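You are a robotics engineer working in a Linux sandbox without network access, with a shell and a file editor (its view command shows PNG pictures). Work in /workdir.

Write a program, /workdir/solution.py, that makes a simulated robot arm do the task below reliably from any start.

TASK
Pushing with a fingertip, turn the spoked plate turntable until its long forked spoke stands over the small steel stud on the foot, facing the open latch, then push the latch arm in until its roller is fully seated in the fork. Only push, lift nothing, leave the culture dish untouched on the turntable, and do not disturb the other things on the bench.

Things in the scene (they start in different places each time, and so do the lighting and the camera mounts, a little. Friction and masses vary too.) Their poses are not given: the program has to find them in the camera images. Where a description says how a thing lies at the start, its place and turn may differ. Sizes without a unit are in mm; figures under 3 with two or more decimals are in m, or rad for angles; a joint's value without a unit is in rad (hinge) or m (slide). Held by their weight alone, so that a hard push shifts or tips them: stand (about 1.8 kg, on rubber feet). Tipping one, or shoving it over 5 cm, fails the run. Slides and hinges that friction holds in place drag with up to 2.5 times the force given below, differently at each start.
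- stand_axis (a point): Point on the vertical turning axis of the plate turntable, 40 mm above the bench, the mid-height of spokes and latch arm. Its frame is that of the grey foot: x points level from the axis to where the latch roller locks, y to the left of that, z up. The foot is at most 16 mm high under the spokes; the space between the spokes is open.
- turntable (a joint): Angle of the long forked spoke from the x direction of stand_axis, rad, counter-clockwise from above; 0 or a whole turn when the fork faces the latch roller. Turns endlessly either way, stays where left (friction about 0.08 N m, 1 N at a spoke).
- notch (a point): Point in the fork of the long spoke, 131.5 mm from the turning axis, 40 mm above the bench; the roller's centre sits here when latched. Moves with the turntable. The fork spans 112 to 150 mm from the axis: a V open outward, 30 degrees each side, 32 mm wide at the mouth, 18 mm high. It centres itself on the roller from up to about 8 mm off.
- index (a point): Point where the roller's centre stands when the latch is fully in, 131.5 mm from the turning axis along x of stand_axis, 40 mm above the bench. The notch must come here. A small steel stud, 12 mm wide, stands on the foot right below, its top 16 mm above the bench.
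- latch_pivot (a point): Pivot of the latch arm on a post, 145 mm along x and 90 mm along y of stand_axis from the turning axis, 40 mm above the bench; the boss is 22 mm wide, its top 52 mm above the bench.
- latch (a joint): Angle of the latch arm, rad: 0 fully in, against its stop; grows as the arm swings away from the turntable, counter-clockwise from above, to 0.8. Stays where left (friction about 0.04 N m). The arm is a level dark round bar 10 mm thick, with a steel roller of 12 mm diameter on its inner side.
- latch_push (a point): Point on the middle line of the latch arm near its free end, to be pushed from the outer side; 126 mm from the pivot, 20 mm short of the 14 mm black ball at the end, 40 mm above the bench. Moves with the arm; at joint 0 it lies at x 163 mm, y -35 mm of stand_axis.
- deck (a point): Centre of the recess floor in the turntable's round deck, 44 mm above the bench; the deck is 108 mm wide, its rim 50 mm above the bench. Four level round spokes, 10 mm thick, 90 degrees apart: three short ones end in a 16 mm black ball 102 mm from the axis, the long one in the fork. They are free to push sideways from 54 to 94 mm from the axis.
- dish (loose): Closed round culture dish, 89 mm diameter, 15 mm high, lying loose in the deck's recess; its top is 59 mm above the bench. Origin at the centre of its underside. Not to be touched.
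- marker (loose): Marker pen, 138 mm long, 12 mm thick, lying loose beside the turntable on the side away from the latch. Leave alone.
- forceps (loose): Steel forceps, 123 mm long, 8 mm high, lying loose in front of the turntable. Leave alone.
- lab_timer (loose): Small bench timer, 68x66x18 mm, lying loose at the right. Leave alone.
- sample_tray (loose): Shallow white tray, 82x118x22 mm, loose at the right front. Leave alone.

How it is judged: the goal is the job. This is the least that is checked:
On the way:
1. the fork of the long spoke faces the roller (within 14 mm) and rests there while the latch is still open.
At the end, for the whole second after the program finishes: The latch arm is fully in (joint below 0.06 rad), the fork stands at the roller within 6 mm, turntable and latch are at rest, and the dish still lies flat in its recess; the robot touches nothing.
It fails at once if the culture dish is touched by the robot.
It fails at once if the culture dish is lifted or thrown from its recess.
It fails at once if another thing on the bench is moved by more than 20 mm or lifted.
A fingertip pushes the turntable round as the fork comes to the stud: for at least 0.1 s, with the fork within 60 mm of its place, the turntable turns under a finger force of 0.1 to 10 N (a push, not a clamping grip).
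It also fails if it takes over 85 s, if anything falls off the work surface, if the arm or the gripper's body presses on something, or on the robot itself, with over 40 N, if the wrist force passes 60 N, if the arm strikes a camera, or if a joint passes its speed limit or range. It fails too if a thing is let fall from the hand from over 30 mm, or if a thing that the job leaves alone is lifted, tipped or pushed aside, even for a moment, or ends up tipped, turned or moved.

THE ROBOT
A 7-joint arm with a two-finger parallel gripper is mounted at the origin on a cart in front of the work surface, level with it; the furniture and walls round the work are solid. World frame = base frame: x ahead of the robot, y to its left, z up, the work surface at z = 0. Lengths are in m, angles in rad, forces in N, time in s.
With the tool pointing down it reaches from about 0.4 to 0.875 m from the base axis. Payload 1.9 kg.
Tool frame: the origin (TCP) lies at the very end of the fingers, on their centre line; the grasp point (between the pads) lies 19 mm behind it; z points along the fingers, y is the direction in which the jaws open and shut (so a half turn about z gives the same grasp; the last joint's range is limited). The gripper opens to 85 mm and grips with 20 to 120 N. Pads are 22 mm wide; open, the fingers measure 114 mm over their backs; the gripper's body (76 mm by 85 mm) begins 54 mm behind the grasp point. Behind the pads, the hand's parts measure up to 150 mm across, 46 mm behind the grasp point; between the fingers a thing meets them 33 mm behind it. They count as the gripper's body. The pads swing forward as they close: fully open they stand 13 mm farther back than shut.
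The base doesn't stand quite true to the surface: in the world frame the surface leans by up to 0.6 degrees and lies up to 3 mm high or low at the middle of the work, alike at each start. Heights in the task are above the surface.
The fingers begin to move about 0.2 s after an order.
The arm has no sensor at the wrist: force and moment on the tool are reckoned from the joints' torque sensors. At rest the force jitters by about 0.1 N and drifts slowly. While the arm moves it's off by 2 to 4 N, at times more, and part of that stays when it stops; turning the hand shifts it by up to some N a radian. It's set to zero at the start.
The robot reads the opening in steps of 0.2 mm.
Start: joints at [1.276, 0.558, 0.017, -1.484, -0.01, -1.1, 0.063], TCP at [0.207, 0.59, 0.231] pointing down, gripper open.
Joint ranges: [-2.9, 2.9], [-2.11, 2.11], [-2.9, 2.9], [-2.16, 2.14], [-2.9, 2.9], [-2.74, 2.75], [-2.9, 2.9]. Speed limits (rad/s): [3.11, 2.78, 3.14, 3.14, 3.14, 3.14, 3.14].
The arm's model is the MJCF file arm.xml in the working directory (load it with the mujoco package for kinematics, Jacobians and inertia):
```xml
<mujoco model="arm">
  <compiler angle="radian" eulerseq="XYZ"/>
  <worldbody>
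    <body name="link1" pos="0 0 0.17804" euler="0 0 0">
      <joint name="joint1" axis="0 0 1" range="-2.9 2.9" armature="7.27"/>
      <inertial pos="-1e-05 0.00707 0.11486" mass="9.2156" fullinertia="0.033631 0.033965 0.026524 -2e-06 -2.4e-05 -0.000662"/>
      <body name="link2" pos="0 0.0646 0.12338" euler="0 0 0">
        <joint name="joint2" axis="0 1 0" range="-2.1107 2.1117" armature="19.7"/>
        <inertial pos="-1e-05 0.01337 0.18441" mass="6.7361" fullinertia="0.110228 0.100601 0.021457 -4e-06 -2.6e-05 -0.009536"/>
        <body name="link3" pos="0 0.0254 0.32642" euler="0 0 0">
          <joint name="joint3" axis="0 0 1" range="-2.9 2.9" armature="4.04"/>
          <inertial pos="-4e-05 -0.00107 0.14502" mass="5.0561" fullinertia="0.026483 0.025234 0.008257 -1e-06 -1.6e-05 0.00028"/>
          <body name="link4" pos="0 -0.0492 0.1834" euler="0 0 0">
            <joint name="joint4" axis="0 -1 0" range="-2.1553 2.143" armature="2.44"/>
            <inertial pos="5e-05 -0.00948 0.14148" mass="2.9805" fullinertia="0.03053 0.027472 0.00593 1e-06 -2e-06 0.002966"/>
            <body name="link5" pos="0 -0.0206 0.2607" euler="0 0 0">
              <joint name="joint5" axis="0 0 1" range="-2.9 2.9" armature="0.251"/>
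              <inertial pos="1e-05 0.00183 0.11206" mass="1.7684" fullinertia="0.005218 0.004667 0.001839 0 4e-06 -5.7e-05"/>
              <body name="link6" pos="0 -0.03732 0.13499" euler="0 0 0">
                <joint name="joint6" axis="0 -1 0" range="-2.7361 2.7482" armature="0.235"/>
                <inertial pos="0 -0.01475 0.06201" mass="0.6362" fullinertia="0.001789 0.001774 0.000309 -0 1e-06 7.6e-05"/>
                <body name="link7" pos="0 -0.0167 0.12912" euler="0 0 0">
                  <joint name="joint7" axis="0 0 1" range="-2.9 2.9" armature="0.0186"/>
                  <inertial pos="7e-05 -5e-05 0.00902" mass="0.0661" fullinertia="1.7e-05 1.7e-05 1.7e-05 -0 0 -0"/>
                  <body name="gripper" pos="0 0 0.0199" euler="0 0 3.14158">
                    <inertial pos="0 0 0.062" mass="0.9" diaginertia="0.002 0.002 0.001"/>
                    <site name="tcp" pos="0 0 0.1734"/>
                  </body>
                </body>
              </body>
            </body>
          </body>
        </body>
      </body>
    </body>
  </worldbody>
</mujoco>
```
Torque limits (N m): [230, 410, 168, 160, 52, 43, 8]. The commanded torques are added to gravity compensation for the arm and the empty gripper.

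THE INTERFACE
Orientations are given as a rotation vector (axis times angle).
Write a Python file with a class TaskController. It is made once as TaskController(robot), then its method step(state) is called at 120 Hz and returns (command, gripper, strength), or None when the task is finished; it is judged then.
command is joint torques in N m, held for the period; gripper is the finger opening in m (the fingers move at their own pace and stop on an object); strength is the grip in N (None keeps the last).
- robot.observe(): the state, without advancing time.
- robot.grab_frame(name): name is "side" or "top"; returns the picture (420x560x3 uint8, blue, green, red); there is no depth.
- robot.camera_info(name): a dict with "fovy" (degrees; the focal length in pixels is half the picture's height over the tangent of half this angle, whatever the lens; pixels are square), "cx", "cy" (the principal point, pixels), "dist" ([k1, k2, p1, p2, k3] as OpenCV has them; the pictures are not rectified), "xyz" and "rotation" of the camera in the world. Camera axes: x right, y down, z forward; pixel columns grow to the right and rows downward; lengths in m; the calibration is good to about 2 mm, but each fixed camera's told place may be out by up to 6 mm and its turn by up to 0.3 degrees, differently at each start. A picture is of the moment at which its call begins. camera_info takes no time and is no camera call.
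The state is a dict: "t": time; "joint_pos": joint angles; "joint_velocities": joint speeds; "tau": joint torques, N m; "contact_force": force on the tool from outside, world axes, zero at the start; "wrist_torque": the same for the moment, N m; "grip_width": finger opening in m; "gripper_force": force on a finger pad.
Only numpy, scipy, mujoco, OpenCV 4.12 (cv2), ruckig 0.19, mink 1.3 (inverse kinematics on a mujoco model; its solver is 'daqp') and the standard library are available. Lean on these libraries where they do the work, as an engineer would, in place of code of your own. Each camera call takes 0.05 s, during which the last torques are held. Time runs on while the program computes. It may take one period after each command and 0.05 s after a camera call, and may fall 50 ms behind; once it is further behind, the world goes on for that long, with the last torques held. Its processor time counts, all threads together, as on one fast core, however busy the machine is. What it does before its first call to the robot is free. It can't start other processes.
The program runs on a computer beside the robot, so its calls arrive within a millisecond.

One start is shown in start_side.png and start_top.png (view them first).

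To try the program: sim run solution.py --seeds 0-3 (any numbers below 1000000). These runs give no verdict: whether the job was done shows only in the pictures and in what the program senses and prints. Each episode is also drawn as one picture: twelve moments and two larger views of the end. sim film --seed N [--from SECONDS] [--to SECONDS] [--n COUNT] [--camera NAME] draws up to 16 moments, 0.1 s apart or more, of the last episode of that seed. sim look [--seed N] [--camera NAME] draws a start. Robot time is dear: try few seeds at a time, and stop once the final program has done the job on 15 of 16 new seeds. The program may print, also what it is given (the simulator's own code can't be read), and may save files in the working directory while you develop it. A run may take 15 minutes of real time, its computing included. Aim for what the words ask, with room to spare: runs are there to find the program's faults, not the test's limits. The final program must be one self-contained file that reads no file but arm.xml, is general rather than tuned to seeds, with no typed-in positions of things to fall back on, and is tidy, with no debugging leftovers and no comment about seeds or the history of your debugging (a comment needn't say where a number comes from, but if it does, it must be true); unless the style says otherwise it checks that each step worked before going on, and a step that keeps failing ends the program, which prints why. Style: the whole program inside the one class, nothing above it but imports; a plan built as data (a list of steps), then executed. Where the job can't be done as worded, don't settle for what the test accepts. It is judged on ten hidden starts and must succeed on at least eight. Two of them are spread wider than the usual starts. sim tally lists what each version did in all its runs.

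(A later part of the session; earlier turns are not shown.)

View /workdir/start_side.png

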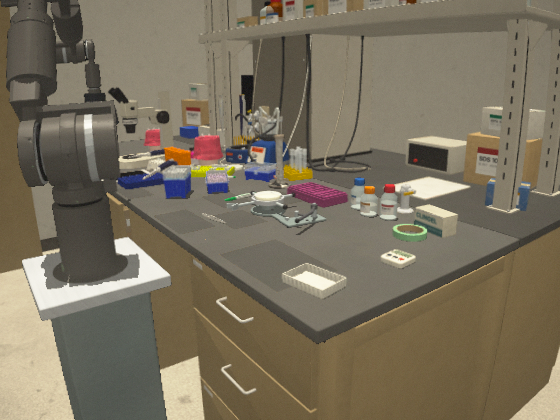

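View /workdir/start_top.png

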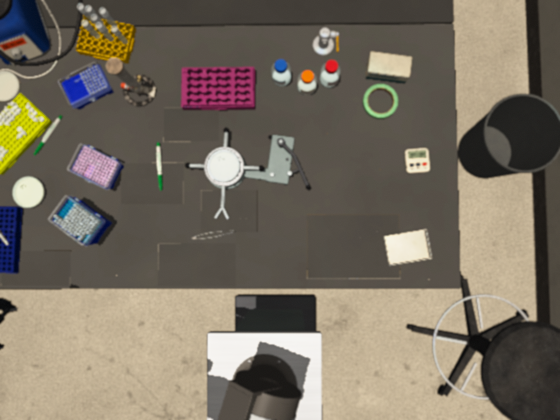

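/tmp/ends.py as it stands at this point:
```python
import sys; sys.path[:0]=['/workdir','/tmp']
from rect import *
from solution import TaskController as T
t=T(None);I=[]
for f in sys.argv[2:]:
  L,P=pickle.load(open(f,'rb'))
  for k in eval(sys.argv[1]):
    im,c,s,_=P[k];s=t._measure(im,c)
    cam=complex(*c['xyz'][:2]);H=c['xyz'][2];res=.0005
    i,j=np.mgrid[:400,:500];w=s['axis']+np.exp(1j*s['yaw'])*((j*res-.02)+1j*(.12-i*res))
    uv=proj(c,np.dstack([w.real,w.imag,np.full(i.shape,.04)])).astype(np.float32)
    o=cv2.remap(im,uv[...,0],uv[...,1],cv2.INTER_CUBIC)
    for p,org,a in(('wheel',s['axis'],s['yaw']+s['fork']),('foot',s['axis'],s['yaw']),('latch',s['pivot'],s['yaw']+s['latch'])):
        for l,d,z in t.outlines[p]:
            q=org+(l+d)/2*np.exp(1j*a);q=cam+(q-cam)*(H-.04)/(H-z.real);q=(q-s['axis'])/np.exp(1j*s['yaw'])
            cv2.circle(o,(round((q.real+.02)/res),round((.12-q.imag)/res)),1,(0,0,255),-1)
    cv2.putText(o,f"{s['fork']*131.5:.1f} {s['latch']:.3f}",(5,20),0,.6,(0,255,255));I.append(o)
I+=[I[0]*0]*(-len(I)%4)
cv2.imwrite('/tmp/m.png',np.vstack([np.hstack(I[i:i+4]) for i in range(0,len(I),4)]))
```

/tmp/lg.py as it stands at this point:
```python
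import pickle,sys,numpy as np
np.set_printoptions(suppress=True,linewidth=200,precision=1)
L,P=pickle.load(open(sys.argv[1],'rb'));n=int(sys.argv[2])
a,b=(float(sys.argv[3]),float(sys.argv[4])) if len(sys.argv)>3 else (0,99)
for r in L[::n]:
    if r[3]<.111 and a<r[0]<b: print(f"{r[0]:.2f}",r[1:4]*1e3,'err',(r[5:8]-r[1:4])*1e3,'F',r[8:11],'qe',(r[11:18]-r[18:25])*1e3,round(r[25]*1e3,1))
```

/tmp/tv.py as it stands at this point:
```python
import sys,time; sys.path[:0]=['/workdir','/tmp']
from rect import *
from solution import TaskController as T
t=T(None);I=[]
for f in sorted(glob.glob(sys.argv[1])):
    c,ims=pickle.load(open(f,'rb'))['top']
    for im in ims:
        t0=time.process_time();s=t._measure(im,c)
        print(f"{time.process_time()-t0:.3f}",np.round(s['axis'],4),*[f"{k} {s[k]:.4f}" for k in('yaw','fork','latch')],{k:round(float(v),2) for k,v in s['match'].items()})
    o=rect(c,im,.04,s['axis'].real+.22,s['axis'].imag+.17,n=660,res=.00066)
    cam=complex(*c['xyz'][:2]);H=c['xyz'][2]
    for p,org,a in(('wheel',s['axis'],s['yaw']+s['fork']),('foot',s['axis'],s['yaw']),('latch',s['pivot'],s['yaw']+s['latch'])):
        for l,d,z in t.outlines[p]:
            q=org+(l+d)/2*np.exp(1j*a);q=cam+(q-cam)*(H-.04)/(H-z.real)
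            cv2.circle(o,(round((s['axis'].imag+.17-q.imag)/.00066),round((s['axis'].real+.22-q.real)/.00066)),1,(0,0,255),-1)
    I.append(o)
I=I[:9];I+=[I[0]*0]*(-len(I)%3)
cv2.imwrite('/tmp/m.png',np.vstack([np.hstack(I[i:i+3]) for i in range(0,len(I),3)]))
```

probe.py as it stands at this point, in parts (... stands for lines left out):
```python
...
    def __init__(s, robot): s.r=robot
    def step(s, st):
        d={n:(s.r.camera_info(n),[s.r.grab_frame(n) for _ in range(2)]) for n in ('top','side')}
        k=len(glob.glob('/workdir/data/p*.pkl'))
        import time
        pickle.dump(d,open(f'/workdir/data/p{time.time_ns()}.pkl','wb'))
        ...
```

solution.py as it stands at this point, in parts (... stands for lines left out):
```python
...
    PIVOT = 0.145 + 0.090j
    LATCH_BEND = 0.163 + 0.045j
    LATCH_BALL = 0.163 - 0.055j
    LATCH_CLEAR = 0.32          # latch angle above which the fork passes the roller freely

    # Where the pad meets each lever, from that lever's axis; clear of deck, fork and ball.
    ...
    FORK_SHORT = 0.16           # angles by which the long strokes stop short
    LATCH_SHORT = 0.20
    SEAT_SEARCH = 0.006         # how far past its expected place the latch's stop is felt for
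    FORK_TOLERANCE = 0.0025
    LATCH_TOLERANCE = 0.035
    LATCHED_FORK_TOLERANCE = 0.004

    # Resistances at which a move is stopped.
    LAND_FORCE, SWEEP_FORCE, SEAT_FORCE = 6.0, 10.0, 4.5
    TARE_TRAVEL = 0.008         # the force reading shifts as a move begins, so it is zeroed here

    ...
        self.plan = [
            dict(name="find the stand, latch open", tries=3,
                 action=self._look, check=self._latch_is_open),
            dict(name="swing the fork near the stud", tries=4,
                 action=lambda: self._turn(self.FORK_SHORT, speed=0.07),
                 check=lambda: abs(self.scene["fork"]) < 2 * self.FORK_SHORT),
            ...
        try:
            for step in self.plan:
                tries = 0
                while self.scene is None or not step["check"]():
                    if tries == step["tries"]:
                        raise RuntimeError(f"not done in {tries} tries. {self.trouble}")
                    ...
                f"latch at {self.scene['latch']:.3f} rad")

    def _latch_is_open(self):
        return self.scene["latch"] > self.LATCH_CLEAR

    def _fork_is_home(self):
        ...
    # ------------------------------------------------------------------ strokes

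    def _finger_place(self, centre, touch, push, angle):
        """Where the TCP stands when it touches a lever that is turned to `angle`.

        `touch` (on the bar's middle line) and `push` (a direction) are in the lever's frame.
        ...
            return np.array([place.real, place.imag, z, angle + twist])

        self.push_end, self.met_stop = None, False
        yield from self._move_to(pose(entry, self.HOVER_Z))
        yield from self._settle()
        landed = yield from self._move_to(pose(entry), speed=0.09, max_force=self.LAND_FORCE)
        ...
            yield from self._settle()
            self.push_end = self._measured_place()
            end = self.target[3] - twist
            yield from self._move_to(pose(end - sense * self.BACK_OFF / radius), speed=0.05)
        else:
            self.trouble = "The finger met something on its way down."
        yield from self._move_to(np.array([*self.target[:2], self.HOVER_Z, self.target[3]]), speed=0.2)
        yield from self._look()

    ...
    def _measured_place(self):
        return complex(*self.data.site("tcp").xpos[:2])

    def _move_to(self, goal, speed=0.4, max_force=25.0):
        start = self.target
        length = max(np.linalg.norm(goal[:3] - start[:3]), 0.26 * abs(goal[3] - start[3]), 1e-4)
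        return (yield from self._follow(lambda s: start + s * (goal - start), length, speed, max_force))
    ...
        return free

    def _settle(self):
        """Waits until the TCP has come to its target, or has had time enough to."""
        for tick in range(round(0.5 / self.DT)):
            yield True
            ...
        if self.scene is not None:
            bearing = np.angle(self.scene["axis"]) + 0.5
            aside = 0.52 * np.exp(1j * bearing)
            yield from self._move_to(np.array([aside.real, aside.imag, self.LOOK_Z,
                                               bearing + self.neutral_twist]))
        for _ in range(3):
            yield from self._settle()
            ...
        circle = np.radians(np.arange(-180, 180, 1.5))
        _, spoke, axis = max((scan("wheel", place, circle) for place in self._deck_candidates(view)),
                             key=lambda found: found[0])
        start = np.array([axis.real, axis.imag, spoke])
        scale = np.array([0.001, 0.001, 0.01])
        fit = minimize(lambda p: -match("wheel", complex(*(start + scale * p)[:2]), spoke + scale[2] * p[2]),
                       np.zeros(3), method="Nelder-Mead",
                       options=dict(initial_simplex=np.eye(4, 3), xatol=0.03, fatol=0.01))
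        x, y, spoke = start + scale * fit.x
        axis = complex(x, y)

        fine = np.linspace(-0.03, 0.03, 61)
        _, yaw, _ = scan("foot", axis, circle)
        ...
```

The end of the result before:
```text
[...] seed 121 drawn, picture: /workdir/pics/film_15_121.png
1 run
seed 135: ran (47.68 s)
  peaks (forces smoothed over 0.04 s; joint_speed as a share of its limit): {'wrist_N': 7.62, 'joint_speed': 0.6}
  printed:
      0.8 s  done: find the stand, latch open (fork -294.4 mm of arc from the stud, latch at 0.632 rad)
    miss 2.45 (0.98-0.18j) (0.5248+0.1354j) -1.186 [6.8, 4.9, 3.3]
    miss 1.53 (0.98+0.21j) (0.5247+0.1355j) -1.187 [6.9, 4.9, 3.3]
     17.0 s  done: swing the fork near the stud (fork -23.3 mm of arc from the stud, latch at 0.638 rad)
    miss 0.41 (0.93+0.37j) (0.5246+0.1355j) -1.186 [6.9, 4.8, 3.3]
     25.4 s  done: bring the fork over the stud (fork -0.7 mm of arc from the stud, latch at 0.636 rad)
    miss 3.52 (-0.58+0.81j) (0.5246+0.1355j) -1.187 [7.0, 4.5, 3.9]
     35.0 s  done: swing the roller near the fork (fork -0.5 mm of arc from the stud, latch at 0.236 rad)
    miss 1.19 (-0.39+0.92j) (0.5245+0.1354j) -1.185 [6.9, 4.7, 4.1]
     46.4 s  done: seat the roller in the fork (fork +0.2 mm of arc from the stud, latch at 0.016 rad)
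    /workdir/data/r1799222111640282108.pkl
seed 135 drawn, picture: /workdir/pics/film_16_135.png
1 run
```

```bash
cd /workdir; python /tmp/ends.py ' -2,-1' $(ls data/r*.pkl | tail -4); python /tmp/lg.py data/r1799222054167357040.pkl 10 38.3 43.6 | cut -c1-85; sim film --seed 121 --from 3.5 --to 7 --n 4 --camera side
```

View /tmp/m.png

```text
38.33 [ 593.6 -206.7   40. ] err [ 0.2 -0.2  0.4] F [ 0.5 -1.5  1.4] qe [ 0.1 -0.4  0
38.42 [ 593.6 -206.7   40. ] err [ 0.2 -0.1  0.4] F [ 0.5 -1.5  1.1] qe [ 0.1 -0.4  0
38.50 [ 593.5 -206.7   40. ] err [ 0.2 -0.2  0.4] F [ 1.  -1.9  1.1] qe [-0.  -0.3  0
38.58 [ 592.8 -206.    40. ] err [-0.3 -0.6 -0.4] F [ 1.7 -1.4  0.2] qe [-0.9  0.7  0
38.67 [ 592.1 -205.2   40. ] err [-0.3 -0.7 -0.5] F [ 1.7 -1.6 -0.1] qe [ -1.2   0.8 
38.75 [ 591.4 -204.5   40. ] err [-0.2 -0.5 -0.4] F [ 1.3 -1.5 -0.6] qe [-0.9  0.6  0
38.83 [ 590.7 -203.7   40. ] err [-0.1 -0.4 -0.3] F [ 1.5 -1.6 -0.1] qe [-0.8  0.5  0
38.92 [ 590. -203.   40.] err [-0.  -0.3 -0.2] F [ 1.1 -1.6 -0.9] qe [-0.6  0.4  0.5 
39.00 [ 589.3 -202.2   40. ] err [ 0.  -0.3 -0.1] F [ 1.4 -1.6 -0.9] qe [-0.5  0.3  0
39.08 [ 588.6 -201.4   40. ] err [ 0.1 -0.2 -0.1] F [ 1.5 -1.6 -0.7] qe [-0.4  0.3  0
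39.17 [ 587.9 -200.7   40. ] err [ 0.1 -0.2 -0.1] F [ 1.5 -2.2 -1.2] qe [-0.4  0.2  0
39.25 [ 587.2 -199.9   40. ] err [ 0.1 -0.2 -0. ] F [ 1.9 -2.7 -1.6] qe [-0.3  0.2  0
39.33 [ 586.5 -199.1   40. ] err [ 0.1 -0.2 -0. ] F [ 2.3 -2.5 -2.3] qe [-0.3  0.2  0
39.42 [ 585.9 -198.3   40. ] err [ 0.1 -0.1 -0.1] F [ 2.1 -2.5 -2.3] qe [-0.2  0.2  0
39.50 [ 585.2 -197.5   40. ] err [ 0.1 -0.1 -0. ] F [ 1.5 -2.4 -1.6] qe [-0.2  0.1  0
39.58 [ 584.6 -196.7   40. ] err [ 0.1 -0.1 -0. ] F [ 1.5 -2.1 -0.9] qe [-0.2  0.1  0
39.67 [ 583.9 -195.9   40. ] err [ 0.1 -0.3  0. ] F [ 1.5 -1.7 -0.9] qe [-0.2  0.1  0
39.75 [ 583.3 -195.1   40. ] err [ 0.1 -0.2  0. ] F [ 1.3 -1.4 -1.5] qe [-0.2  0.1  0
39.83 [ 582.7 -194.3   40. ] err [ 0.1 -0.2  0. ] F [ 0.8 -1.5 -1.2] qe [-0.2  0.1  0
39.92 [ 582.  -193.4   40. ] err [ 0.1 -0.2 -0. ] F [ 0.4 -1.8 -1.5] qe [-0.2  0.2  0
40.00 [ 581.4 -192.6   40. ] err [ 0.1 -0.2  0. ] F [ 0.7 -1.9 -0.8] qe [-0.2  0.1  0
40.08 [ 580.8 -191.8   40. ] err [ 0.1 -0.2  0. ] F [ 0.8 -1.8 -0.7] qe [-0.2  0.1  0
40.17 [ 580.2 -190.9   40. ] err [ 0.1 -0.2  0. ] F [ 0.8 -2.  -0.8] qe [-0.1  0.1  0
40.25 [ 579.6 -190.1   40. ] err [ 0.1 -0.2  0. ] F [ 0.9 -1.4 -0.4] qe [-0.1  0.1  0
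40.33 [ 579.  -189.2   40. ] err [ 0.1 -0.2  0. ] F [ 1.2 -1.3  0.1] qe [-0.1  0.1  0
40.42 [ 578.5 -188.4   40. ] err [ 0.1 -0.2  0. ] F [ 0.9 -1.  -0.2] qe [-0.1  0.1  0
40.50 [ 577.9 -187.5   40. ] err [ 0.1 -0.2 -0. ] F [ 0.2 -1.  -0. ] qe [-0.2  0.1  0
40.58 [ 577.3 -186.7   40. ] err [ 0.1 -0.2  0. ] F [ 0.  -0.3 -0.5] qe [-0.1  0.1  0
40.67 [ 576.8 -185.8   40. ] err [ 0.1 -0.2  0. ] F [ 0.2 -1.5 -0.6] qe [-0.1  0.1  0
40.75 [ 576.2 -184.9   40. ] err [ 0.2 -0.4  0.1] F [ 0.1 -2.5 -0.9] qe [-0.1  0.1 -0
40.83 [ 575.7 -184.    40. ] err [ 0.2 -0.4  0.1] F [ 0.2 -2.6 -0.5] qe [-0.1  0.1 -0
40.92 [ 575.1 -183.1   40. ] err [ 0.2 -0.4  0.1] F [ 0.7 -2.9 -0.2] qe [-0.2  0.1 -0
41.00 [ 574.6 -182.3   40. ] err [ 0.1 -0.4  0.1] F [ 0.2 -2.7  0.3] qe [-0.1  0.1 -0
41.08 [ 574.1 -181.4   40. ] err [ 0.1 -0.4  0.1] F [ 0.2 -3.2  0.5] qe [-0.1  0.1 -0
41.17 [ 573.6 -180.5   40. ] err [ 0.1 -0.4  0. ] F [ 0.5 -3.2  0.3] qe [-0.1  0.1 -0
41.25 [ 573.1 -179.6   40. ] err [ 0.1 -0.4  0.1] F [ 0.7 -3.1  0.2] qe [-0.1  0.1 -0
41.33 [ 572.6 -178.7   40. ] err [ 0.1 -0.4  0. ] F [ 1.1 -3.2  0. ] qe [-0.1  0.1 -0
41.42 [ 572.1 -177.8   40. ] err [ 0.1 -0.4  0. ] F [ 2.  -3.1 -0. ] qe [-0.1  0.1 -0
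41.50 [ 571.6 -176.8   40. ] err [ 0.1 -0.4  0. ] F [ 1.9 -2.6 -0.2] qe [-0.1  0.1 -0
41.58 [ 571.1 -175.9   40. ] err [ 0.  -0.4  0. ] F [ 2.  -2.4 -0.3] qe [-0.1  0.1 -0
41.67 [ 570.7 -175.    40. ] err [ 0.  -0.4  0. ] F [ 2.4 -2.3 -0.4] qe [-0.1  0.1 -0
41.75 [ 570.2 -174.1   40. ] err [ 0.  -0.4  0. ] F [ 2.2 -3.  -0.9] qe [-0.1  0.1 -0
41.83 [ 569.7 -173.1   40. ] err [ 0.  -0.4  0. ] F [ 2.3 -3.4 -0.9] qe [-0.1  0.1 -0
41.92 [ 569.3 -172.2   40. ] err [ 0.  -0.4  0. ] F [ 2.2 -4.  -0.8] qe [-0.1  0.1 -0
42.00 [ 568.9 -171.3   40. ] err [ 0.  -0.4  0. ] F [ 2.3 -3.9 -0.9] qe [-0.2  0.1 -0
42.08 [ 568.4 -170.3   40. ] err [ 0.  -0.4  0.1] F [ 2.8 -3.4 -0.5] qe [-0.1  0.1 -0
42.17 [ 568.  -169.4   40. ] err [-0.  -0.4  0. ] F [ 2.1 -2.5 -0.6] qe [-0.1  0.1 -0
42.25 [ 567.6 -168.4   40. ] err [-0.  -0.4  0. ] F [ 2.3 -2.7 -1. ] qe [-0.2  0.1 -0
42.33 [ 567.2 -167.5   40. ] err [-0.  -0.4  0. ] F [ 1.7 -2.6 -1.5] qe [-0.2  0.1 -0
42.42 [ 566.8 -166.5   40. ] err [-0.  -0.4  0. ] F [ 1.5 -2.3 -1.4] qe [-0.1  0.1 -0
42.50 [ 566.4 -165.6   40. ] err [-0.  -0.4  0.1] F [ 1.4 -2.8 -1.7] qe [-0.1  0.1 -0
42.58 [ 566.  -164.6   40. ] err [-0.  -0.4  0. ] F [ 1.2 -2.7 -1.4] qe [-0.1  0.1 -0
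42.67 [ 565.6 -163.7   40. ] err [ 0.  -0.4  0.1] F [ 1.1 -3.6 -1.3] qe [-0.2  0.1 -0
42.75 [ 565.3 -162.7   40. ] err [-0.  -0.5  0. ] F [ 0.8 -3.5 -1.2] qe [-0.2  0.1 -0
42.83 [ 564.9 -161.7   40. ] err [ 0.  -0.5  0.1] F [ 1.4 -5.4 -1.2] qe [-0.2  0.1 -0
42.92 [ 564.6 -160.9   40. ] err [ 0.1 -0.7  0.1] F [ 0.2 -9.5 -1.6] qe [-0.4  0.  -0
43.00 [ 564.6 -160.9   40. ] err [ 0.1 -0.7  0.1] F [ 0.1 -7.6 -1.3] qe [-0.3  0.1 -0
43.08 [ 564.6 -160.9   40. ] err [ 0.1 -0.7  0.1] F [ 0.1 -7.6 -1. ] qe [-0.3  0.1 -0
43.17 [ 564.6 -160.9   40. ] err [ 0.1 -0.7  0.1] F [ 0.2 -7.5 -1.1] qe [-0.2  0.2 -0
43.25 [ 564.6 -160.9   40. ] err [ 0.1 -0.7  0.1] F [ 0.1 -7.6 -1.2] qe [-0.2  0.2 -0
43.33 [ 564.6 -160.9   40. ] err [ 0.1 -0.7  0.1] F [ 0.2 -7.5 -1.2] qe [-0.2  0.2 -0
43.42 [ 564.6 -160.9   40. ] err [ 0.1 -0.7  0.1] F [-0.2 -7.5 -1.3] qe [-0.2  0.2 -0
43.50 [ 564.7 -160.9   40. ] err [ 0.1 -0.6  0.1] F [ 0.  -7.4 -1.3] qe [-0.   0.1 -0
43.58 [ 565.1 -162.1   40. ] err [-0.4  0.1  0.1] F [ 0.8 -2.8 -1.4] qe [ 1.  -0.7 -0
picture: /workdir/pics/part_1_121.png
```

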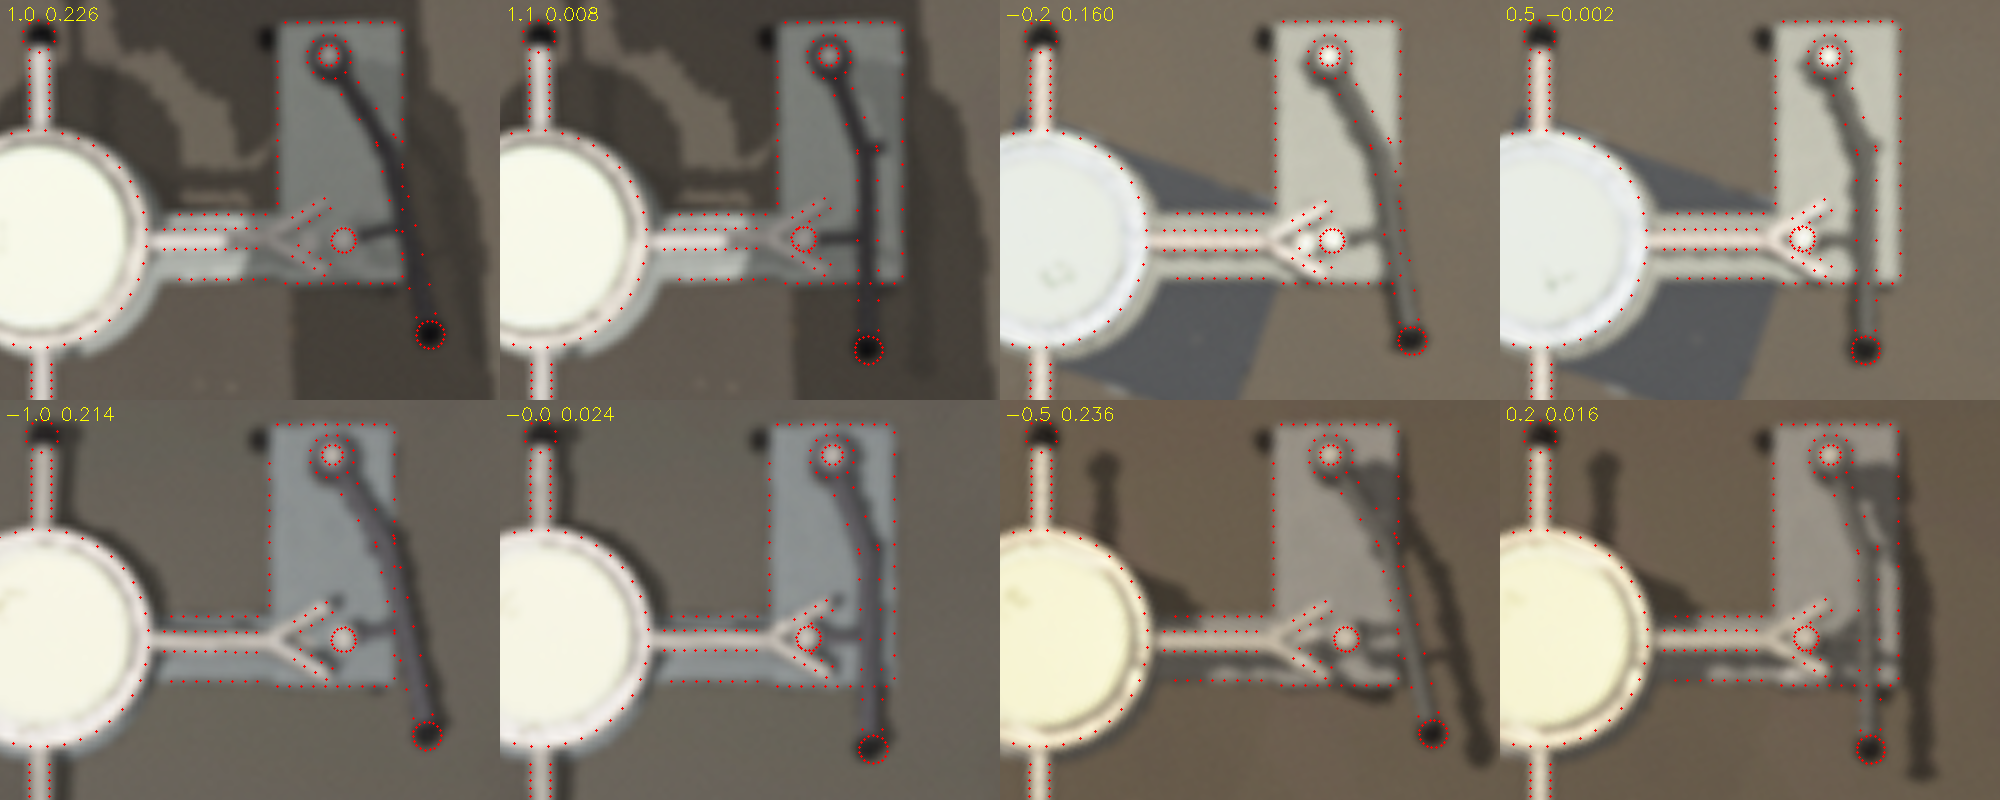

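View /workdir/pics/part_1_121.png

```bash
cd /workdir; python - <<'E'
import re
s=open('solution.py').read()
def rep(a,b):
    global s
    assert a in s,a
    s=s.replace(a,b)
s=re.sub(r".*#DBG\n","",s)
rep("LATCH_CLEAR = 0.32","LATCH_CLEAR = 0.30")
rep('while self.scene is None or not step["check"]():','while not step["check"]():')
rep('return self.scene["latch"] > self.LATCH_CLEAR','return self.scene is not None and self.scene["latch"] > self.LATCH_CLEAR')
rep('''            dict(name="swing the fork near''','''            dict(name="shut the fingers", tries=20,
                 action=self._settle, check=lambda: self.state["grip_width"] < 0.003),
            dict(name="swing the fork near''')
rep('''    def _move_to(self, goal, speed=0.4, max_force=25.0):
''','''    def _travel(self, goal, speed=0.4):
        """A straight move through what should be free space."""
        if not (yield from self._move_to(goal, speed, self.TRAVEL_FORCE)):
            raise RuntimeError("the hand ran into something")
        if np.linalg.norm(self.data.site("tcp").xpos - goal[:3]) > 0.01:
            raise RuntimeError(f"the hand cannot reach {goal[:3].round(3)}")

    def _move_to(self, goal, speed, max_force):
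''')
rep("LAND_FORCE, SWEEP_FORCE, SEAT_FORCE = 6.0, 10.0, 4.5","TRAVEL_FORCE, LAND_FORCE, SWEEP_FORCE, SEAT_FORCE = 25.0, 6.0, 10.0, 4.5")
rep("self._move_to(pose(entry, self.HOVER_Z))","self._travel(pose(entry, self.HOVER_Z))")
rep("self._move_to(pose(end -","self._travel(pose(end -")
rep("self._move_to(np.array([*self.target","self._travel(np.array([*self.target")
rep('''self._move_to(np.array([aside.real, aside.imag, self.LOOK_Z,
                                               bearing''','''self._travel(np.array([aside.real, aside.imag, self.LOOK_Z,
                                              bearing''')
rep("Where the TCP stands","Where the tool point stands")
rep("until the TCP has","until the tool point has")
rep("    FORK_TOLERANCE = 0.0025\n","\n    # What the camera must show for a step to count as done.\n    FORK_TOLERANCE = 0.0025\n")
rep('''                tries = 0
''','''                tries, self.trouble = 0, ""
''')
rep('''        start = np.array([axis.real, axis.imag, spoke])
        scale = np.array([0.001, 0.001, 0.01])
        fit = minimize(lambda p: -match("wheel", complex(*(start + scale * p)[:2]), spoke + scale[2] * p[2]),
                       np.zeros(3), method="Nelder-Mead",
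                       options=dict(initial_simplex=np.eye(4, 3), xatol=0.03, fatol=0.01))
        x, y, spoke = start + scale * fit.x
        axis = complex(x, y)
''','''        simplex = [axis.real, axis.imag, spoke] + np.eye(4, 3) * [0.001, 0.001, 0.01]
        fit = minimize(lambda p: -match("wheel", complex(p[0], p[1]), p[2]), simplex[-1], method="Nelder-Mead",
                       options=dict(initial_simplex=simplex, xatol=2e-4, fatol=0.002))
        axis, spoke = complex(*fit.x[:2]), fit.x[2]
''')
open('solution.py','w').write(s)
E
python /tmp/tv.py 'data/p*.pkl' | sed -n '1~2p'; cat solution.py
```

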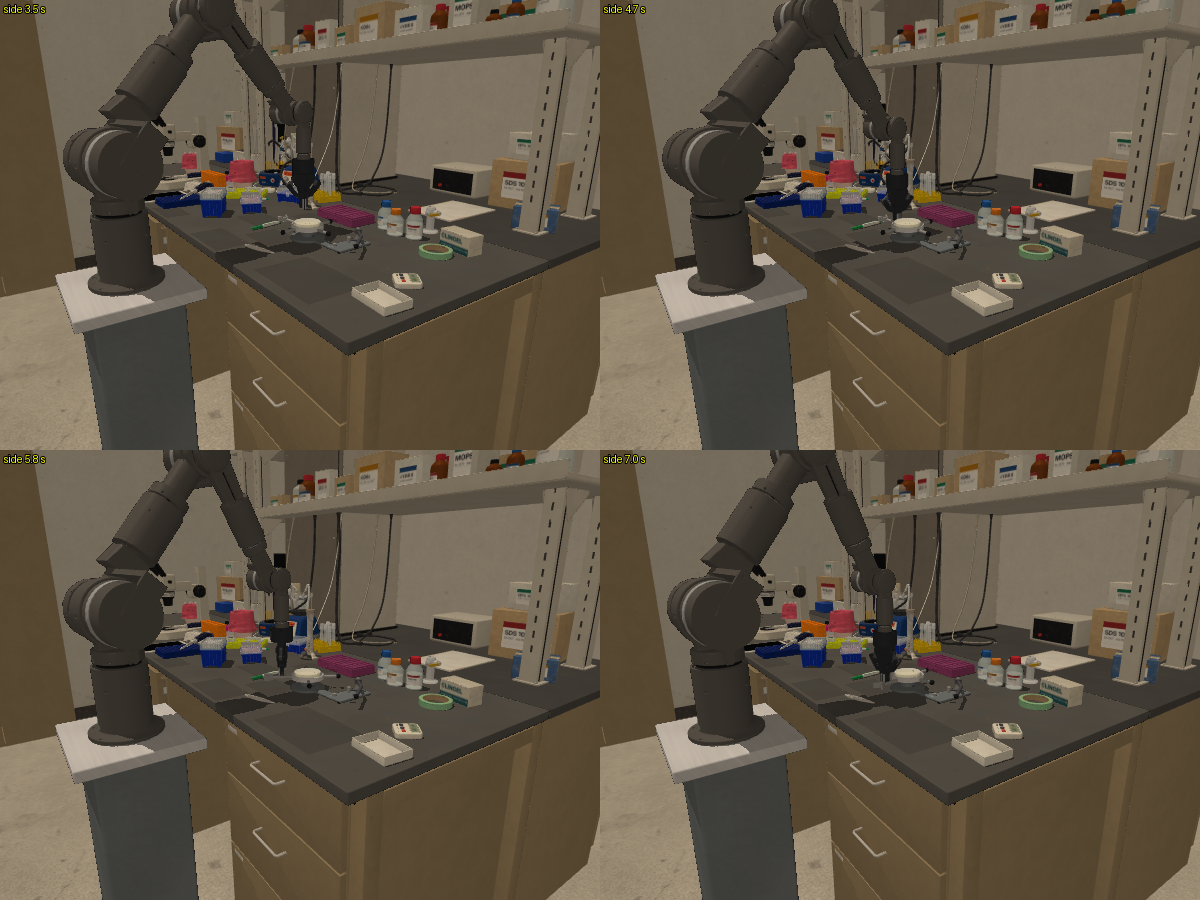

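```text
0.045 (0.5924+0.1031j) yaw -1.9675 fork -2.6205 latch 0.5720 {'wheel': 7.99, 'foot': 6.82, 'latch': 4.92}
0.043 (0.542+0.0867j) yaw -1.9011 fork 2.3284 latch 0.6940 {'wheel': 7.78, 'foot': 6.57, 'latch': 4.45}
0.034 (0.5323+0.0555j) yaw -1.2195 fork -1.0675 latch 0.6340 {'wheel': 7.25, 'foot': 4.84, 'latch': 4.89}
0.037 (0.5748+0.0187j) yaw -1.5154 fork -1.3754 latch 0.5980 {'wheel': 7.4, 'foot': 6.0, 'latch': 4.92}
0.038 (0.4964+0.0979j) yaw -1.9171 fork 3.1388 latch 0.5680 {'wheel': 7.54, 'foot': 7.26, 'latch': 5.09}
0.036 (0.561+0.1169j) yaw -1.7561 fork -2.3298 latch 0.6680 {'wheel': 7.48, 'foot': 5.74, 'latch': 4.86}
0.038 (0.533+0.0869j) yaw -1.6755 fork -1.9726 latch 0.5840 {'wheel': 7.28, 'foot': 6.36, 'latch': 4.43}
0.033 (0.5557+0.1456j) yaw -1.7902 fork 1.0628 latch 0.5800 {'wheel': 7.32, 'foot': 6.43, 'latch': 4.94}
import cv2
import mink
import mujoco
import numpy as np
import ruckig
from scipy.ndimage import map_coordinates, maximum_filter
from scipy.optimize import minimize


class TaskController:
    """Turns the plate turntable to its index and latches it, pushing with the shut fingers.

    Turntable and latch are both levers on upright axes, and both are moved by strokes: come
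    down behind the lever, sweep an arc, back off, lift, stand aside and look from the top
    camera. Where a stroke really left the lever shows the camera's offset from the robot,
    so a long stroke stops short and a short, corrected one finishes the move.

    Points in the level plane are complex numbers, x + iy, in metres.
    """

    DT = 1 / 120
    LAST_TRY_TIME = 70.0        # no stroke is begun later than this

    # Joint control. The frictions were fitted to the torques of a trial run.
    SERVO_RATE = 28.0
    DRY_FRICTION = np.array([14.0, 21.5, 10.3, 13.8, 4.2, 1.95, 0.56])
    VISCOUS_FRICTION = np.array([14.0, 21.0, 0.0, 10.0, 0.0, 1.2, 0.24])
    FRICTION_SHARE = 0.85

    # The stand, in the frame of its foot, with the latch fully in.
    SPOKE_Z = 0.040
    BAR_RADIUS = 0.005
    DECK_RADIUS = 0.054
    INDEX = 0.1315
    PIVOT = 0.145 + 0.090j
    LATCH_BEND = 0.163 + 0.045j
    LATCH_BALL = 0.163 - 0.055j
    LATCH_CLEAR = 0.30          # latch angle above which the fork passes the roller freely

    # Where the pad meets each lever, from that lever's axis; clear of deck, fork and ball.
    SPOKE_TOUCH = 0.085
    LATCH_TOUCH = 0.163 - 0.028j - PIVOT

    # Strokes.
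    TIP_DEPTH = 0.012           # the tool point is moved this far up the fingers, to the contact
    FINGER_HALF = 0.013         # from the tool point to the back of a shut fingertip
    HOVER_Z, LOOK_Z = 0.110, 0.200
    WRIST_MIN_REACH = 0.475     # the hand leans outward to keep the wrist this far from the base
    WRIST_LENGTH = 0.31
    RUN_UP = 0.026              # gap to the lever when the finger comes down
    BACK_OFF = 0.008
    MAX_TURN = 1.7              # per stroke, to keep the last joint in its range
    FORK_SHORT = 0.16           # angles by which the long strokes stop short
    LATCH_SHORT = 0.20
    SEAT_SEARCH = 0.006         # how far past its expected place the latch's stop is felt for

    # What the camera must show for a step to count as done.
    FORK_TOLERANCE = 0.0025
    LATCH_TOLERANCE = 0.035
    LATCHED_FORK_TOLERANCE = 0.004

    # Resistances at which a move is stopped.
    TRAVEL_FORCE, LAND_FORCE, SWEEP_FORCE, SEAT_FORCE = 25.0, 6.0, 10.0, 4.5
    TARE_TRAVEL = 0.008         # the force reading shifts as a move begins, so it is zeroed here

    # Plan view of the reachable bench: corner, size in pixels, metres per pixel.
    VIEW_CORNER, VIEW_SIZE, VIEW_STEP = 0.20 - 0.65j, (600, 975), 0.004 / 3
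    MIN_MATCH = {"wheel": 2.5, "foot": 1.8, "latch": 1.2}

    def __init__(self, robot):
        self.robot = robot
        self.model = mujoco.MjModel.from_xml_path("arm.xml")
        self.model.site("tcp").pos[2] -= self.TIP_DEPTH
        self.data = mujoco.MjData(self.model)
        self.reference = mink.Configuration(self.model)
        self.tool_task = mink.FrameTask("tcp", "site", position_cost=1.0, orientation_cost=0.5)
        self.posture_task = mink.PostureTask(self.model, cost=[0, 0, 0.02, 0, 0, 0, 0], gain=0.05)
        self.posture_task.set_target(np.zeros(7))
        self.limits = [mink.ConfigurationLimit(self.model, min_distance_from_limits=0.03),
                       mink.VelocityLimit(self.model, {f"joint{i}": 2.2 for i in range(1, 8)})]
        self.outlines = self._make_outlines()

        self.ref_velocity = np.zeros(7)
        self.ref_acceleration = np.zeros(7)
        self.error_sum = np.zeros(7)
        self.force = np.zeros(3)
        self.scene = None
        self.camera_offset = 0j
        self.push_end = None
        self.met_stop = False
        self.trouble = ""

        # Each action is repeated until its check holds, at most `tries` times.
        self.plan = [
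            dict(name="find the stand, latch open", tries=3,
                 action=self._look, check=self._latch_is_open),
            dict(name="shut the fingers", tries=20,
                 action=self._settle, check=lambda: self.state["grip_width"] < 0.003),
            dict(name="swing the fork near the stud", tries=4,
                 action=lambda: self._turn(self.FORK_SHORT, speed=0.07),
                 check=lambda: abs(self.scene["fork"]) < 2 * self.FORK_SHORT),
            dict(name="bring the fork over the stud", tries=4,
                 action=lambda: self._turn(0.0, speed=0.025), check=self._fork_is_home),
            dict(name="swing the roller near the fork", tries=2,
                 action=lambda: self._close_latch(self.LATCH_SHORT, 0.04, self.SWEEP_FORCE),
                 check=lambda: self.scene["latch"] < self.LATCH_SHORT + 0.12),
            dict(name="seat the roller in the fork", tries=3,
                 action=self._seat_roller, check=self._is_latched),
        ]
        self.script = self._execute()

    def step(self, state):
        self.state = state
        self.force += 0.3 * (state["contact_force"] - self.force)
        if not next(self.script, False):
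            return None
        return self._torques(), 0.0, 20.0

    # ------------------------------------------------------------------ the plan

    def _execute(self):
        """Runs the plan; like every action, it yields True once per control period."""
        self._take_start_pose()
        try:
            for step in self.plan:
                tries, self.trouble = 0, ""
                while not step["check"]():
                    if tries == step["tries"]:
                        raise RuntimeError(f"not done in {tries} tries. {self.trouble}")
                    if self.state["t"] > self.LAST_TRY_TIME:
                        raise RuntimeError(f"out of time. {self.trouble}")
                    tries += 1
                    yield from step["action"]()
                print(f"{self.state['t']:5.1f} s  done: {step['name']} ({self._describe()})")
        except RuntimeError as error:
            print(f"Gave up at '{step['name']}': {error} ({self._describe()})")

    def _describe(self):
        if self.scene is None:
            return "stand not seen"
        return (f"fork {1000 * self.INDEX * self.scene['fork']:+.1f} mm of arc from the stud, "
                f"latch at {self.scene['latch']:.3f} rad")

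    def _latch_is_open(self):
        return self.scene is not None and self.scene["latch"] > self.LATCH_CLEAR

    def _fork_is_home(self):
        return abs(self.scene["fork"]) * self.INDEX < self.FORK_TOLERANCE

    def _is_latched(self):
        return (self.met_stop and self.scene["latch"] < self.LATCH_TOLERANCE
                and abs(self.scene["fork"]) * self.INDEX < self.LATCHED_FORK_TOLERANCE)

    def _turn(self, short, speed):
        """One stroke on the long spoke, the short way round, ending `short` before the stud."""
        fork, yaw = self.scene["fork"], self.scene["yaw"]
        sense = -np.sign(fork)
        goal = fork + sense * min(abs(fork) - short, self.MAX_TURN)
        yield from self._stroke(self.scene["axis"], self.SPOKE_TOUCH, 1j * sense,
                                yaw + fork, yaw + goal, speed, self.SWEEP_FORCE)
        self._learn_offset(self.scene["axis"], self.SPOKE_TOUCH, 1j * sense,
                           self.scene["yaw"] + self.scene["fork"])

    def _close_latch(self, goal, speed, max_force):
        """One stroke on the outer side of the latch arm, to the latch angle `goal`."""
        yaw = self.scene["yaw"]
        yield from self._stroke(self.scene["pivot"], self.LATCH_TOUCH, -1,
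                                yaw + self.scene["latch"], yaw + goal, speed, max_force)
        self._learn_offset(self.scene["pivot"], self.LATCH_TOUCH, -1,
                           self.scene["yaw"] + self.scene["latch"])

    def _seat_roller(self):
        yield from self._close_latch(-self.SEAT_SEARCH / abs(self.LATCH_TOUCH), 0.012, self.SEAT_FORCE)

    # ------------------------------------------------------------------ strokes

    def _finger_place(self, centre, touch, push, angle):
        """Where the tool point stands when it touches a lever that is turned to `angle`.

        `touch` (on the bar's middle line) and `push` (a direction) are in the lever's frame.
        """
        in_lever = touch - push * (self.BAR_RADIUS + self.FINGER_HALF)
        return centre + self.camera_offset + in_lever * np.exp(1j * angle)

    def _stroke(self, centre, touch, push, start, goal, speed, max_force):
        """Pushes a lever from angle `start` to `goal`, then stands aside and looks."""
        radius, sense = abs(touch), np.sign(goal - start)
        entry = start - sense * self.RUN_UP / radius

        # The back of a finger faces the lever; take the half turn that suits the last joint.
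        middle = (entry + goal) / 2
        neutral = np.angle(self._finger_place(centre, touch, push, middle)) + self.neutral_twist
        twist = np.angle(push)
        twist += np.pi * round((neutral - middle - twist) / np.pi)

        def pose(angle, z=self.SPOKE_Z):
            place = self._finger_place(centre, touch, push, angle)
            return np.array([place.real, place.imag, z, angle + twist])

        self.push_end, self.met_stop = None, False
        yield from self._travel(pose(entry, self.HOVER_Z))
        yield from self._settle()
        landed = yield from self._move_to(pose(entry), speed=0.09, max_force=self.LAND_FORCE)
        if landed:
            yield from self._settle()
            swept = yield from self._follow(lambda s: pose(entry + s * (goal - entry)),
                                            radius * abs(goal - entry), speed, max_force)
            self.met_stop = not swept
            yield from self._settle()
            self.push_end = self._measured_place()
            end = self.target[3] - twist
            yield from self._travel(pose(end - sense * self.BACK_OFF / radius), speed=0.05)
        else:
            self.trouble = "The finger met something on its way down."
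        yield from self._travel(np.array([*self.target[:2], self.HOVER_Z, self.target[3]]), speed=0.2)
        yield from self._look()

    def _learn_offset(self, centre, touch, push, angle):
        """Corrects the camera's offset, along the push, by where the finger left the lever."""
        if self.push_end is None:
            return
        direction = push * np.exp(1j * angle)
        miss = ((self.push_end - self._finger_place(centre, touch, push, angle)) / direction).real
        if abs(miss) < 0.02:
            self.camera_offset += miss * direction
        else:
            self.trouble = "The lever did not follow the finger."

    # ------------------------------------------------------------------ motion

    def _take_start_pose(self):
        """Starts the reference at the arm's pose. A target is (x, y, z, heading of the jaws)."""
        joints = self.state["joint_pos"]
        self.reference.update(joints)
        tool = self.reference.get_transform_frame_to_world("tcp", "site")
        jaws = tool.rotation().as_matrix()[:, 1]
        self.target = np.array([*tool.translation(), np.arctan2(jaws[1], jaws[0])])
        self.neutral_twist = self.target[3] - np.arctan2(self.target[1], self.target[0]) + joints[6]

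    def _measured_place(self):
        return complex(*self.data.site("tcp").xpos[:2])

    def _travel(self, goal, speed=0.4):
        """A straight move through what should be free space."""
        if not (yield from self._move_to(goal, speed, self.TRAVEL_FORCE)):
            raise RuntimeError("the hand ran into something")
        if np.linalg.norm(self.data.site("tcp").xpos - goal[:3]) > 0.01:
            raise RuntimeError(f"the hand cannot reach {goal[:3].round(3)}")

    def _move_to(self, goal, speed, max_force):
        start = self.target
        length = max(np.linalg.norm(goal[:3] - start[:3]), 0.26 * abs(goal[3] - start[3]), 1e-4)
        return (yield from self._follow(lambda s: start + s * (goal - start), length, speed, max_force))

    def _follow(self, path, length, speed, max_force):
        """Follows path(0..1). Brakes and returns False if it meets a resistance over max_force."""
        timing, order, now = ruckig.Ruckig(1, self.DT), ruckig.InputParameter(1), ruckig.OutputParameter(1)
        order.current_position, order.target_position = [0.0], [length]
        order.max_velocity, order.max_acceleration, order.max_jerk = [speed], [0.9], [8.0]
        free, moving = True, True
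        while moving:
            travelled = order.current_position[0]
            if travelled < self.TARE_TRAVEL:
                tare = self.force.copy()
            ahead = path(travelled / length + 0.01)[:3] - self.target[:3]
            if free and (tare - self.force) @ ahead > max_force * np.linalg.norm(ahead) > 0:
                free = False
                order.control_interface = ruckig.ControlInterface.Velocity
            moving = timing.update(order, now) == ruckig.Result.Working
            now.pass_to_input(order)
            self.target = path(min(now.new_position[0] / length, 1.0))
            yield True
        return free

    def _settle(self):
        """Waits until the tool point has come to its target, or has had time enough to."""
        for tick in range(round(0.5 / self.DT)):
            yield True
            if tick > 15 and np.linalg.norm(self.data.site("tcp").xpos - self.target[:3]) < 0.0005:
                return

    def _tool_pose(self):
        """The target as a pose: fingers down, leaning where the elbow could not fold far enough."""
        x, y, z, heading = self.target
        reach = np.hypot(x, y)
        shortfall = 0.01 * np.logaddexp(0, (self.WRIST_MIN_REACH - reach) / 0.01)
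        lean = np.arcsin(min(shortfall / self.WRIST_LENGTH, 0.6))
        rotation = (mink.SO3.exp(lean / reach * np.array([-y, x, 0]))
                    @ mink.SO3.from_rpy_radians(np.pi, 0, heading + np.pi / 2))
        return mink.SE3.from_rotation_and_translation(rotation, np.array([x, y, z]))

    def _torques(self):
        """Moves the joint reference to the target and tracks it by computed torque."""
        self.tool_task.set_target(self._tool_pose())
        velocity = mink.solve_ik(self.reference, [self.tool_task, self.posture_task], self.DT,
                                 "daqp", damping=1e-5, limits=self.limits)
        self.ref_acceleration += 0.5 * ((velocity - self.ref_velocity) / self.DT - self.ref_acceleration)
        self.ref_velocity = velocity
        error = self.reference.q - self.state["joint_pos"]
        self.reference.integrate_inplace(velocity, self.DT)

        self.data.qpos[:] = self.state["joint_pos"]
        mujoco.mj_forward(self.model, self.data)
        self.error_sum = np.clip(self.error_sum + error * self.DT, -0.002, 0.002)
        rate = self.SERVO_RATE
        acceleration = (self.ref_acceleration + rate ** 2 * (error + 3.0 * self.error_sum)
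                        + 1.6 * rate * (velocity - self.state["joint_velocities"]))
        torques = np.zeros(7)
        mujoco.mj_mulM(self.model, self.data, torques, acceleration)
        slip = np.tanh((velocity + 8.0 * error) / 0.008)
        return torques + self.FRICTION_SHARE * self.DRY_FRICTION * slip + self.VISCOUS_FRICTION * velocity

    # ------------------------------------------------------------------ vision

    def _look(self):
        """Moves the arm out of the top camera's view of the stand and measures the stand."""
        if self.scene is not None:
            bearing = np.angle(self.scene["axis"]) + 0.5
            aside = 0.52 * np.exp(1j * bearing)
            yield from self._travel(np.array([aside.real, aside.imag, self.LOOK_Z,
                                              bearing + self.neutral_twist]))
        for _ in range(3):
            yield from self._settle()
            scene = self._measure(self.robot.grab_frame("top"), self.robot.camera_info("top"))
            yield from self._settle()
            if all(scene["match"][part] > least for part, least in self.MIN_MATCH.items()):
                self.scene = scene
                return
        raise RuntimeError(f"the stand is not recognised in the picture: {scene['match']}")

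    def _make_outlines(self):
        """Each part's edges, as rows of (point on the light side, on the dark side, height)."""
        reach = 0.002

        def edge(a, b, z, count):
            """A straight edge from a to b, light on its left."""
            left = 1j * (b - a) / abs(b - a) * reach
            return [(p + left, p - left, z) for p in np.linspace(a, b, count)]

        def bar(a, b, half, z, count, light=True):
            side = 1j * (b - a) / abs(b - a) * (half if light else -half)
            return edge(a - side, b - side, z, count) + edge(b + side, a + side, z, count)

        def disc(centre, radius, z, count, light=True):
            outward = reach if light else -reach
            return [(centre + (radius - outward) * u, centre + (radius + outward) * u, z)
                    for u in np.exp(2j * np.pi * (np.arange(count) + 0.5) / count)]

        z, half = self.SPOKE_Z, self.BAR_RADIUS
        wheel = disc(0, self.DECK_RADIUS, 0.048, 40) + bar(0.062, 0.108, half, z, 10)
        for u in (1j, -1, -1j):
            wheel += bar(0.062 * u, 0.090 * u, half, z, 8) + disc(0.102 * u, 0.008, z, 10, light=False)
        for side in (1j, -1j):
            wheel += bar(0.128 + 0.007 * side, 0.144 + 0.0165 * side, 0.003, 0.047, 4)

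        top = 0.008
        foot = (bar(0.066, 0.110, 0.0165, top, 8)
                + edge(0.120 - 0.019j, 0.176 - 0.019j, top, 10)
                + edge(0.180 - 0.015j, 0.180 + 0.111j, top, 12)
                + edge(0.176 + 0.115j, 0.120 + 0.115j, top, 10)
                + edge(0.116 + 0.095j, 0.116 + 0.022j, top, 10)
                + disc(self.PIVOT, 0.011, 0.050, 12, light=False) + disc(self.PIVOT, 0.005, 0.054, 12))

        # Ball and roller get most of the points: the bar is easily confused with its shadow.
        bend, ball = self.LATCH_BEND - self.PIVOT, self.LATCH_BALL - self.PIVOT
        latch = (bar(0.35 * bend, bend, half, z, 3, light=False)
                 + bar(bend, ball + 0.010j, half, z, 7, light=False)
                 + disc(ball, 0.007, z, 18, light=False)
                 + disc(self.INDEX - self.PIVOT, 0.006, 0.048, 18))
        return {"wheel": np.array(wheel), "foot": np.array(foot), "latch": np.array(latch)}

    def _plan_view(self, picture, camera):
        """The picture in grey, redrawn on the plane of the spokes: columns along x, rows along y."""
        focal = picture.shape[0] / 2 / np.tan(np.radians(camera["fovy"]) / 2)
        lens = np.array([[focal, 0, camera["cx"]], [0, focal, camera["cy"]], [0, 0, 1]])
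        corner = np.array([self.VIEW_CORNER.real, self.VIEW_CORNER.imag, self.SPOKE_Z]) - camera["xyz"]
        to_world = np.column_stack([[self.VIEW_STEP, 0, 0], [0, self.VIEW_STEP, 0], corner])
        to_camera = cv2.Rodrigues(np.asarray(camera["rotation"], float))[0].T @ to_world
        maps = cv2.initUndistortRectifyMap(lens, np.asarray(camera["dist"], float), np.linalg.inv(to_camera),
                                           np.eye(3), self.VIEW_SIZE, cv2.CV_32FC1)
        grey = cv2.cvtColor(picture.astype(np.float32), cv2.COLOR_BGR2GRAY)
        return cv2.remap(grey, *maps, cv2.INTER_CUBIC, borderMode=cv2.BORDER_REPLICATE)

    def _deck_candidates(self, view):
        """Centres of the light discs in the plan view that are most like the deck."""
        thin = 2
        step = thin * self.VIEW_STEP
        count = int(0.064 / step)
        radius = step * np.hypot(*np.mgrid[-count:count + 1, -count:count + 1])
        inside = (radius > self.DECK_RADIUS - 0.012) & (radius < self.DECK_RADIUS)
        outside = (radius > self.DECK_RADIUS) & (radius < self.DECK_RADIUS + 0.010)
        likeness = cv2.filter2D(view[::thin, ::thin], -1, inside / inside.sum() - outside / outside.sum())
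        rows, columns = np.nonzero(likeness == maximum_filter(likeness, 15))
        best = np.argsort(likeness[rows, columns])[-3:]
        return self.VIEW_CORNER + step * (columns[best] + 1j * rows[best])

    def _measure(self, picture, camera):
        """Fits the outlines of wheel, foot and latch to one picture from the top camera."""
        view = self._plan_view(picture, camera)
        below, height = complex(*camera["xyz"][:2]), camera["xyz"][2]

        def match(part, origin, angles):
            """Mean root contrast across a part's edges, for each of the angles."""
            outline = self.outlines[part]
            points = origin + np.multiply.outer(np.exp(1j * angles), outline[:, :2])
            parallax = (height - self.SPOKE_Z) / (height - outline[:, 2:].real)
            pixels = (below + (points - below) * parallax - self.VIEW_CORNER) / self.VIEW_STEP
            grey = map_coordinates(view, [pixels.imag, pixels.real], order=1, mode="nearest")
            contrast = grey[..., 0] - grey[..., 1]
            return np.mean(contrast / np.sqrt(np.abs(contrast) + 4.0), axis=-1)

        def scan(part, origin, angles):
            scores = match(part, origin, angles)
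            return scores.max(), angles[scores.argmax()], origin

        circle = np.radians(np.arange(-180, 180, 1.5))
        _, spoke, axis = max((scan("wheel", place, circle) for place in self._deck_candidates(view)),
                             key=lambda found: found[0])
        simplex = [axis.real, axis.imag, spoke] + np.eye(4, 3) * [0.001, 0.001, 0.01]
        fit = minimize(lambda p: -match("wheel", complex(p[0], p[1]), p[2]), simplex[-1], method="Nelder-Mead",
                       options=dict(initial_simplex=simplex, xatol=2e-4, fatol=0.002))
        axis, spoke = complex(*fit.x[:2]), fit.x[2]

        fine = np.linspace(-0.03, 0.03, 61)
        _, yaw, _ = scan("foot", axis, circle)
        foot_match, yaw, _ = scan("foot", axis, yaw + fine)
        pivot = axis + self.PIVOT * np.exp(1j * yaw)
        latch_match, arm, _ = scan("latch", pivot, yaw + np.arange(-0.06, 0.86, 0.002))
        return dict(axis=axis, yaw=yaw, pivot=pivot, latch=arm - yaw,
                    fork=np.angle(np.exp(1j * (spoke - yaw))),
                    match=dict(wheel=-fit.fun, foot=foot_match, latch=latch_match))
```

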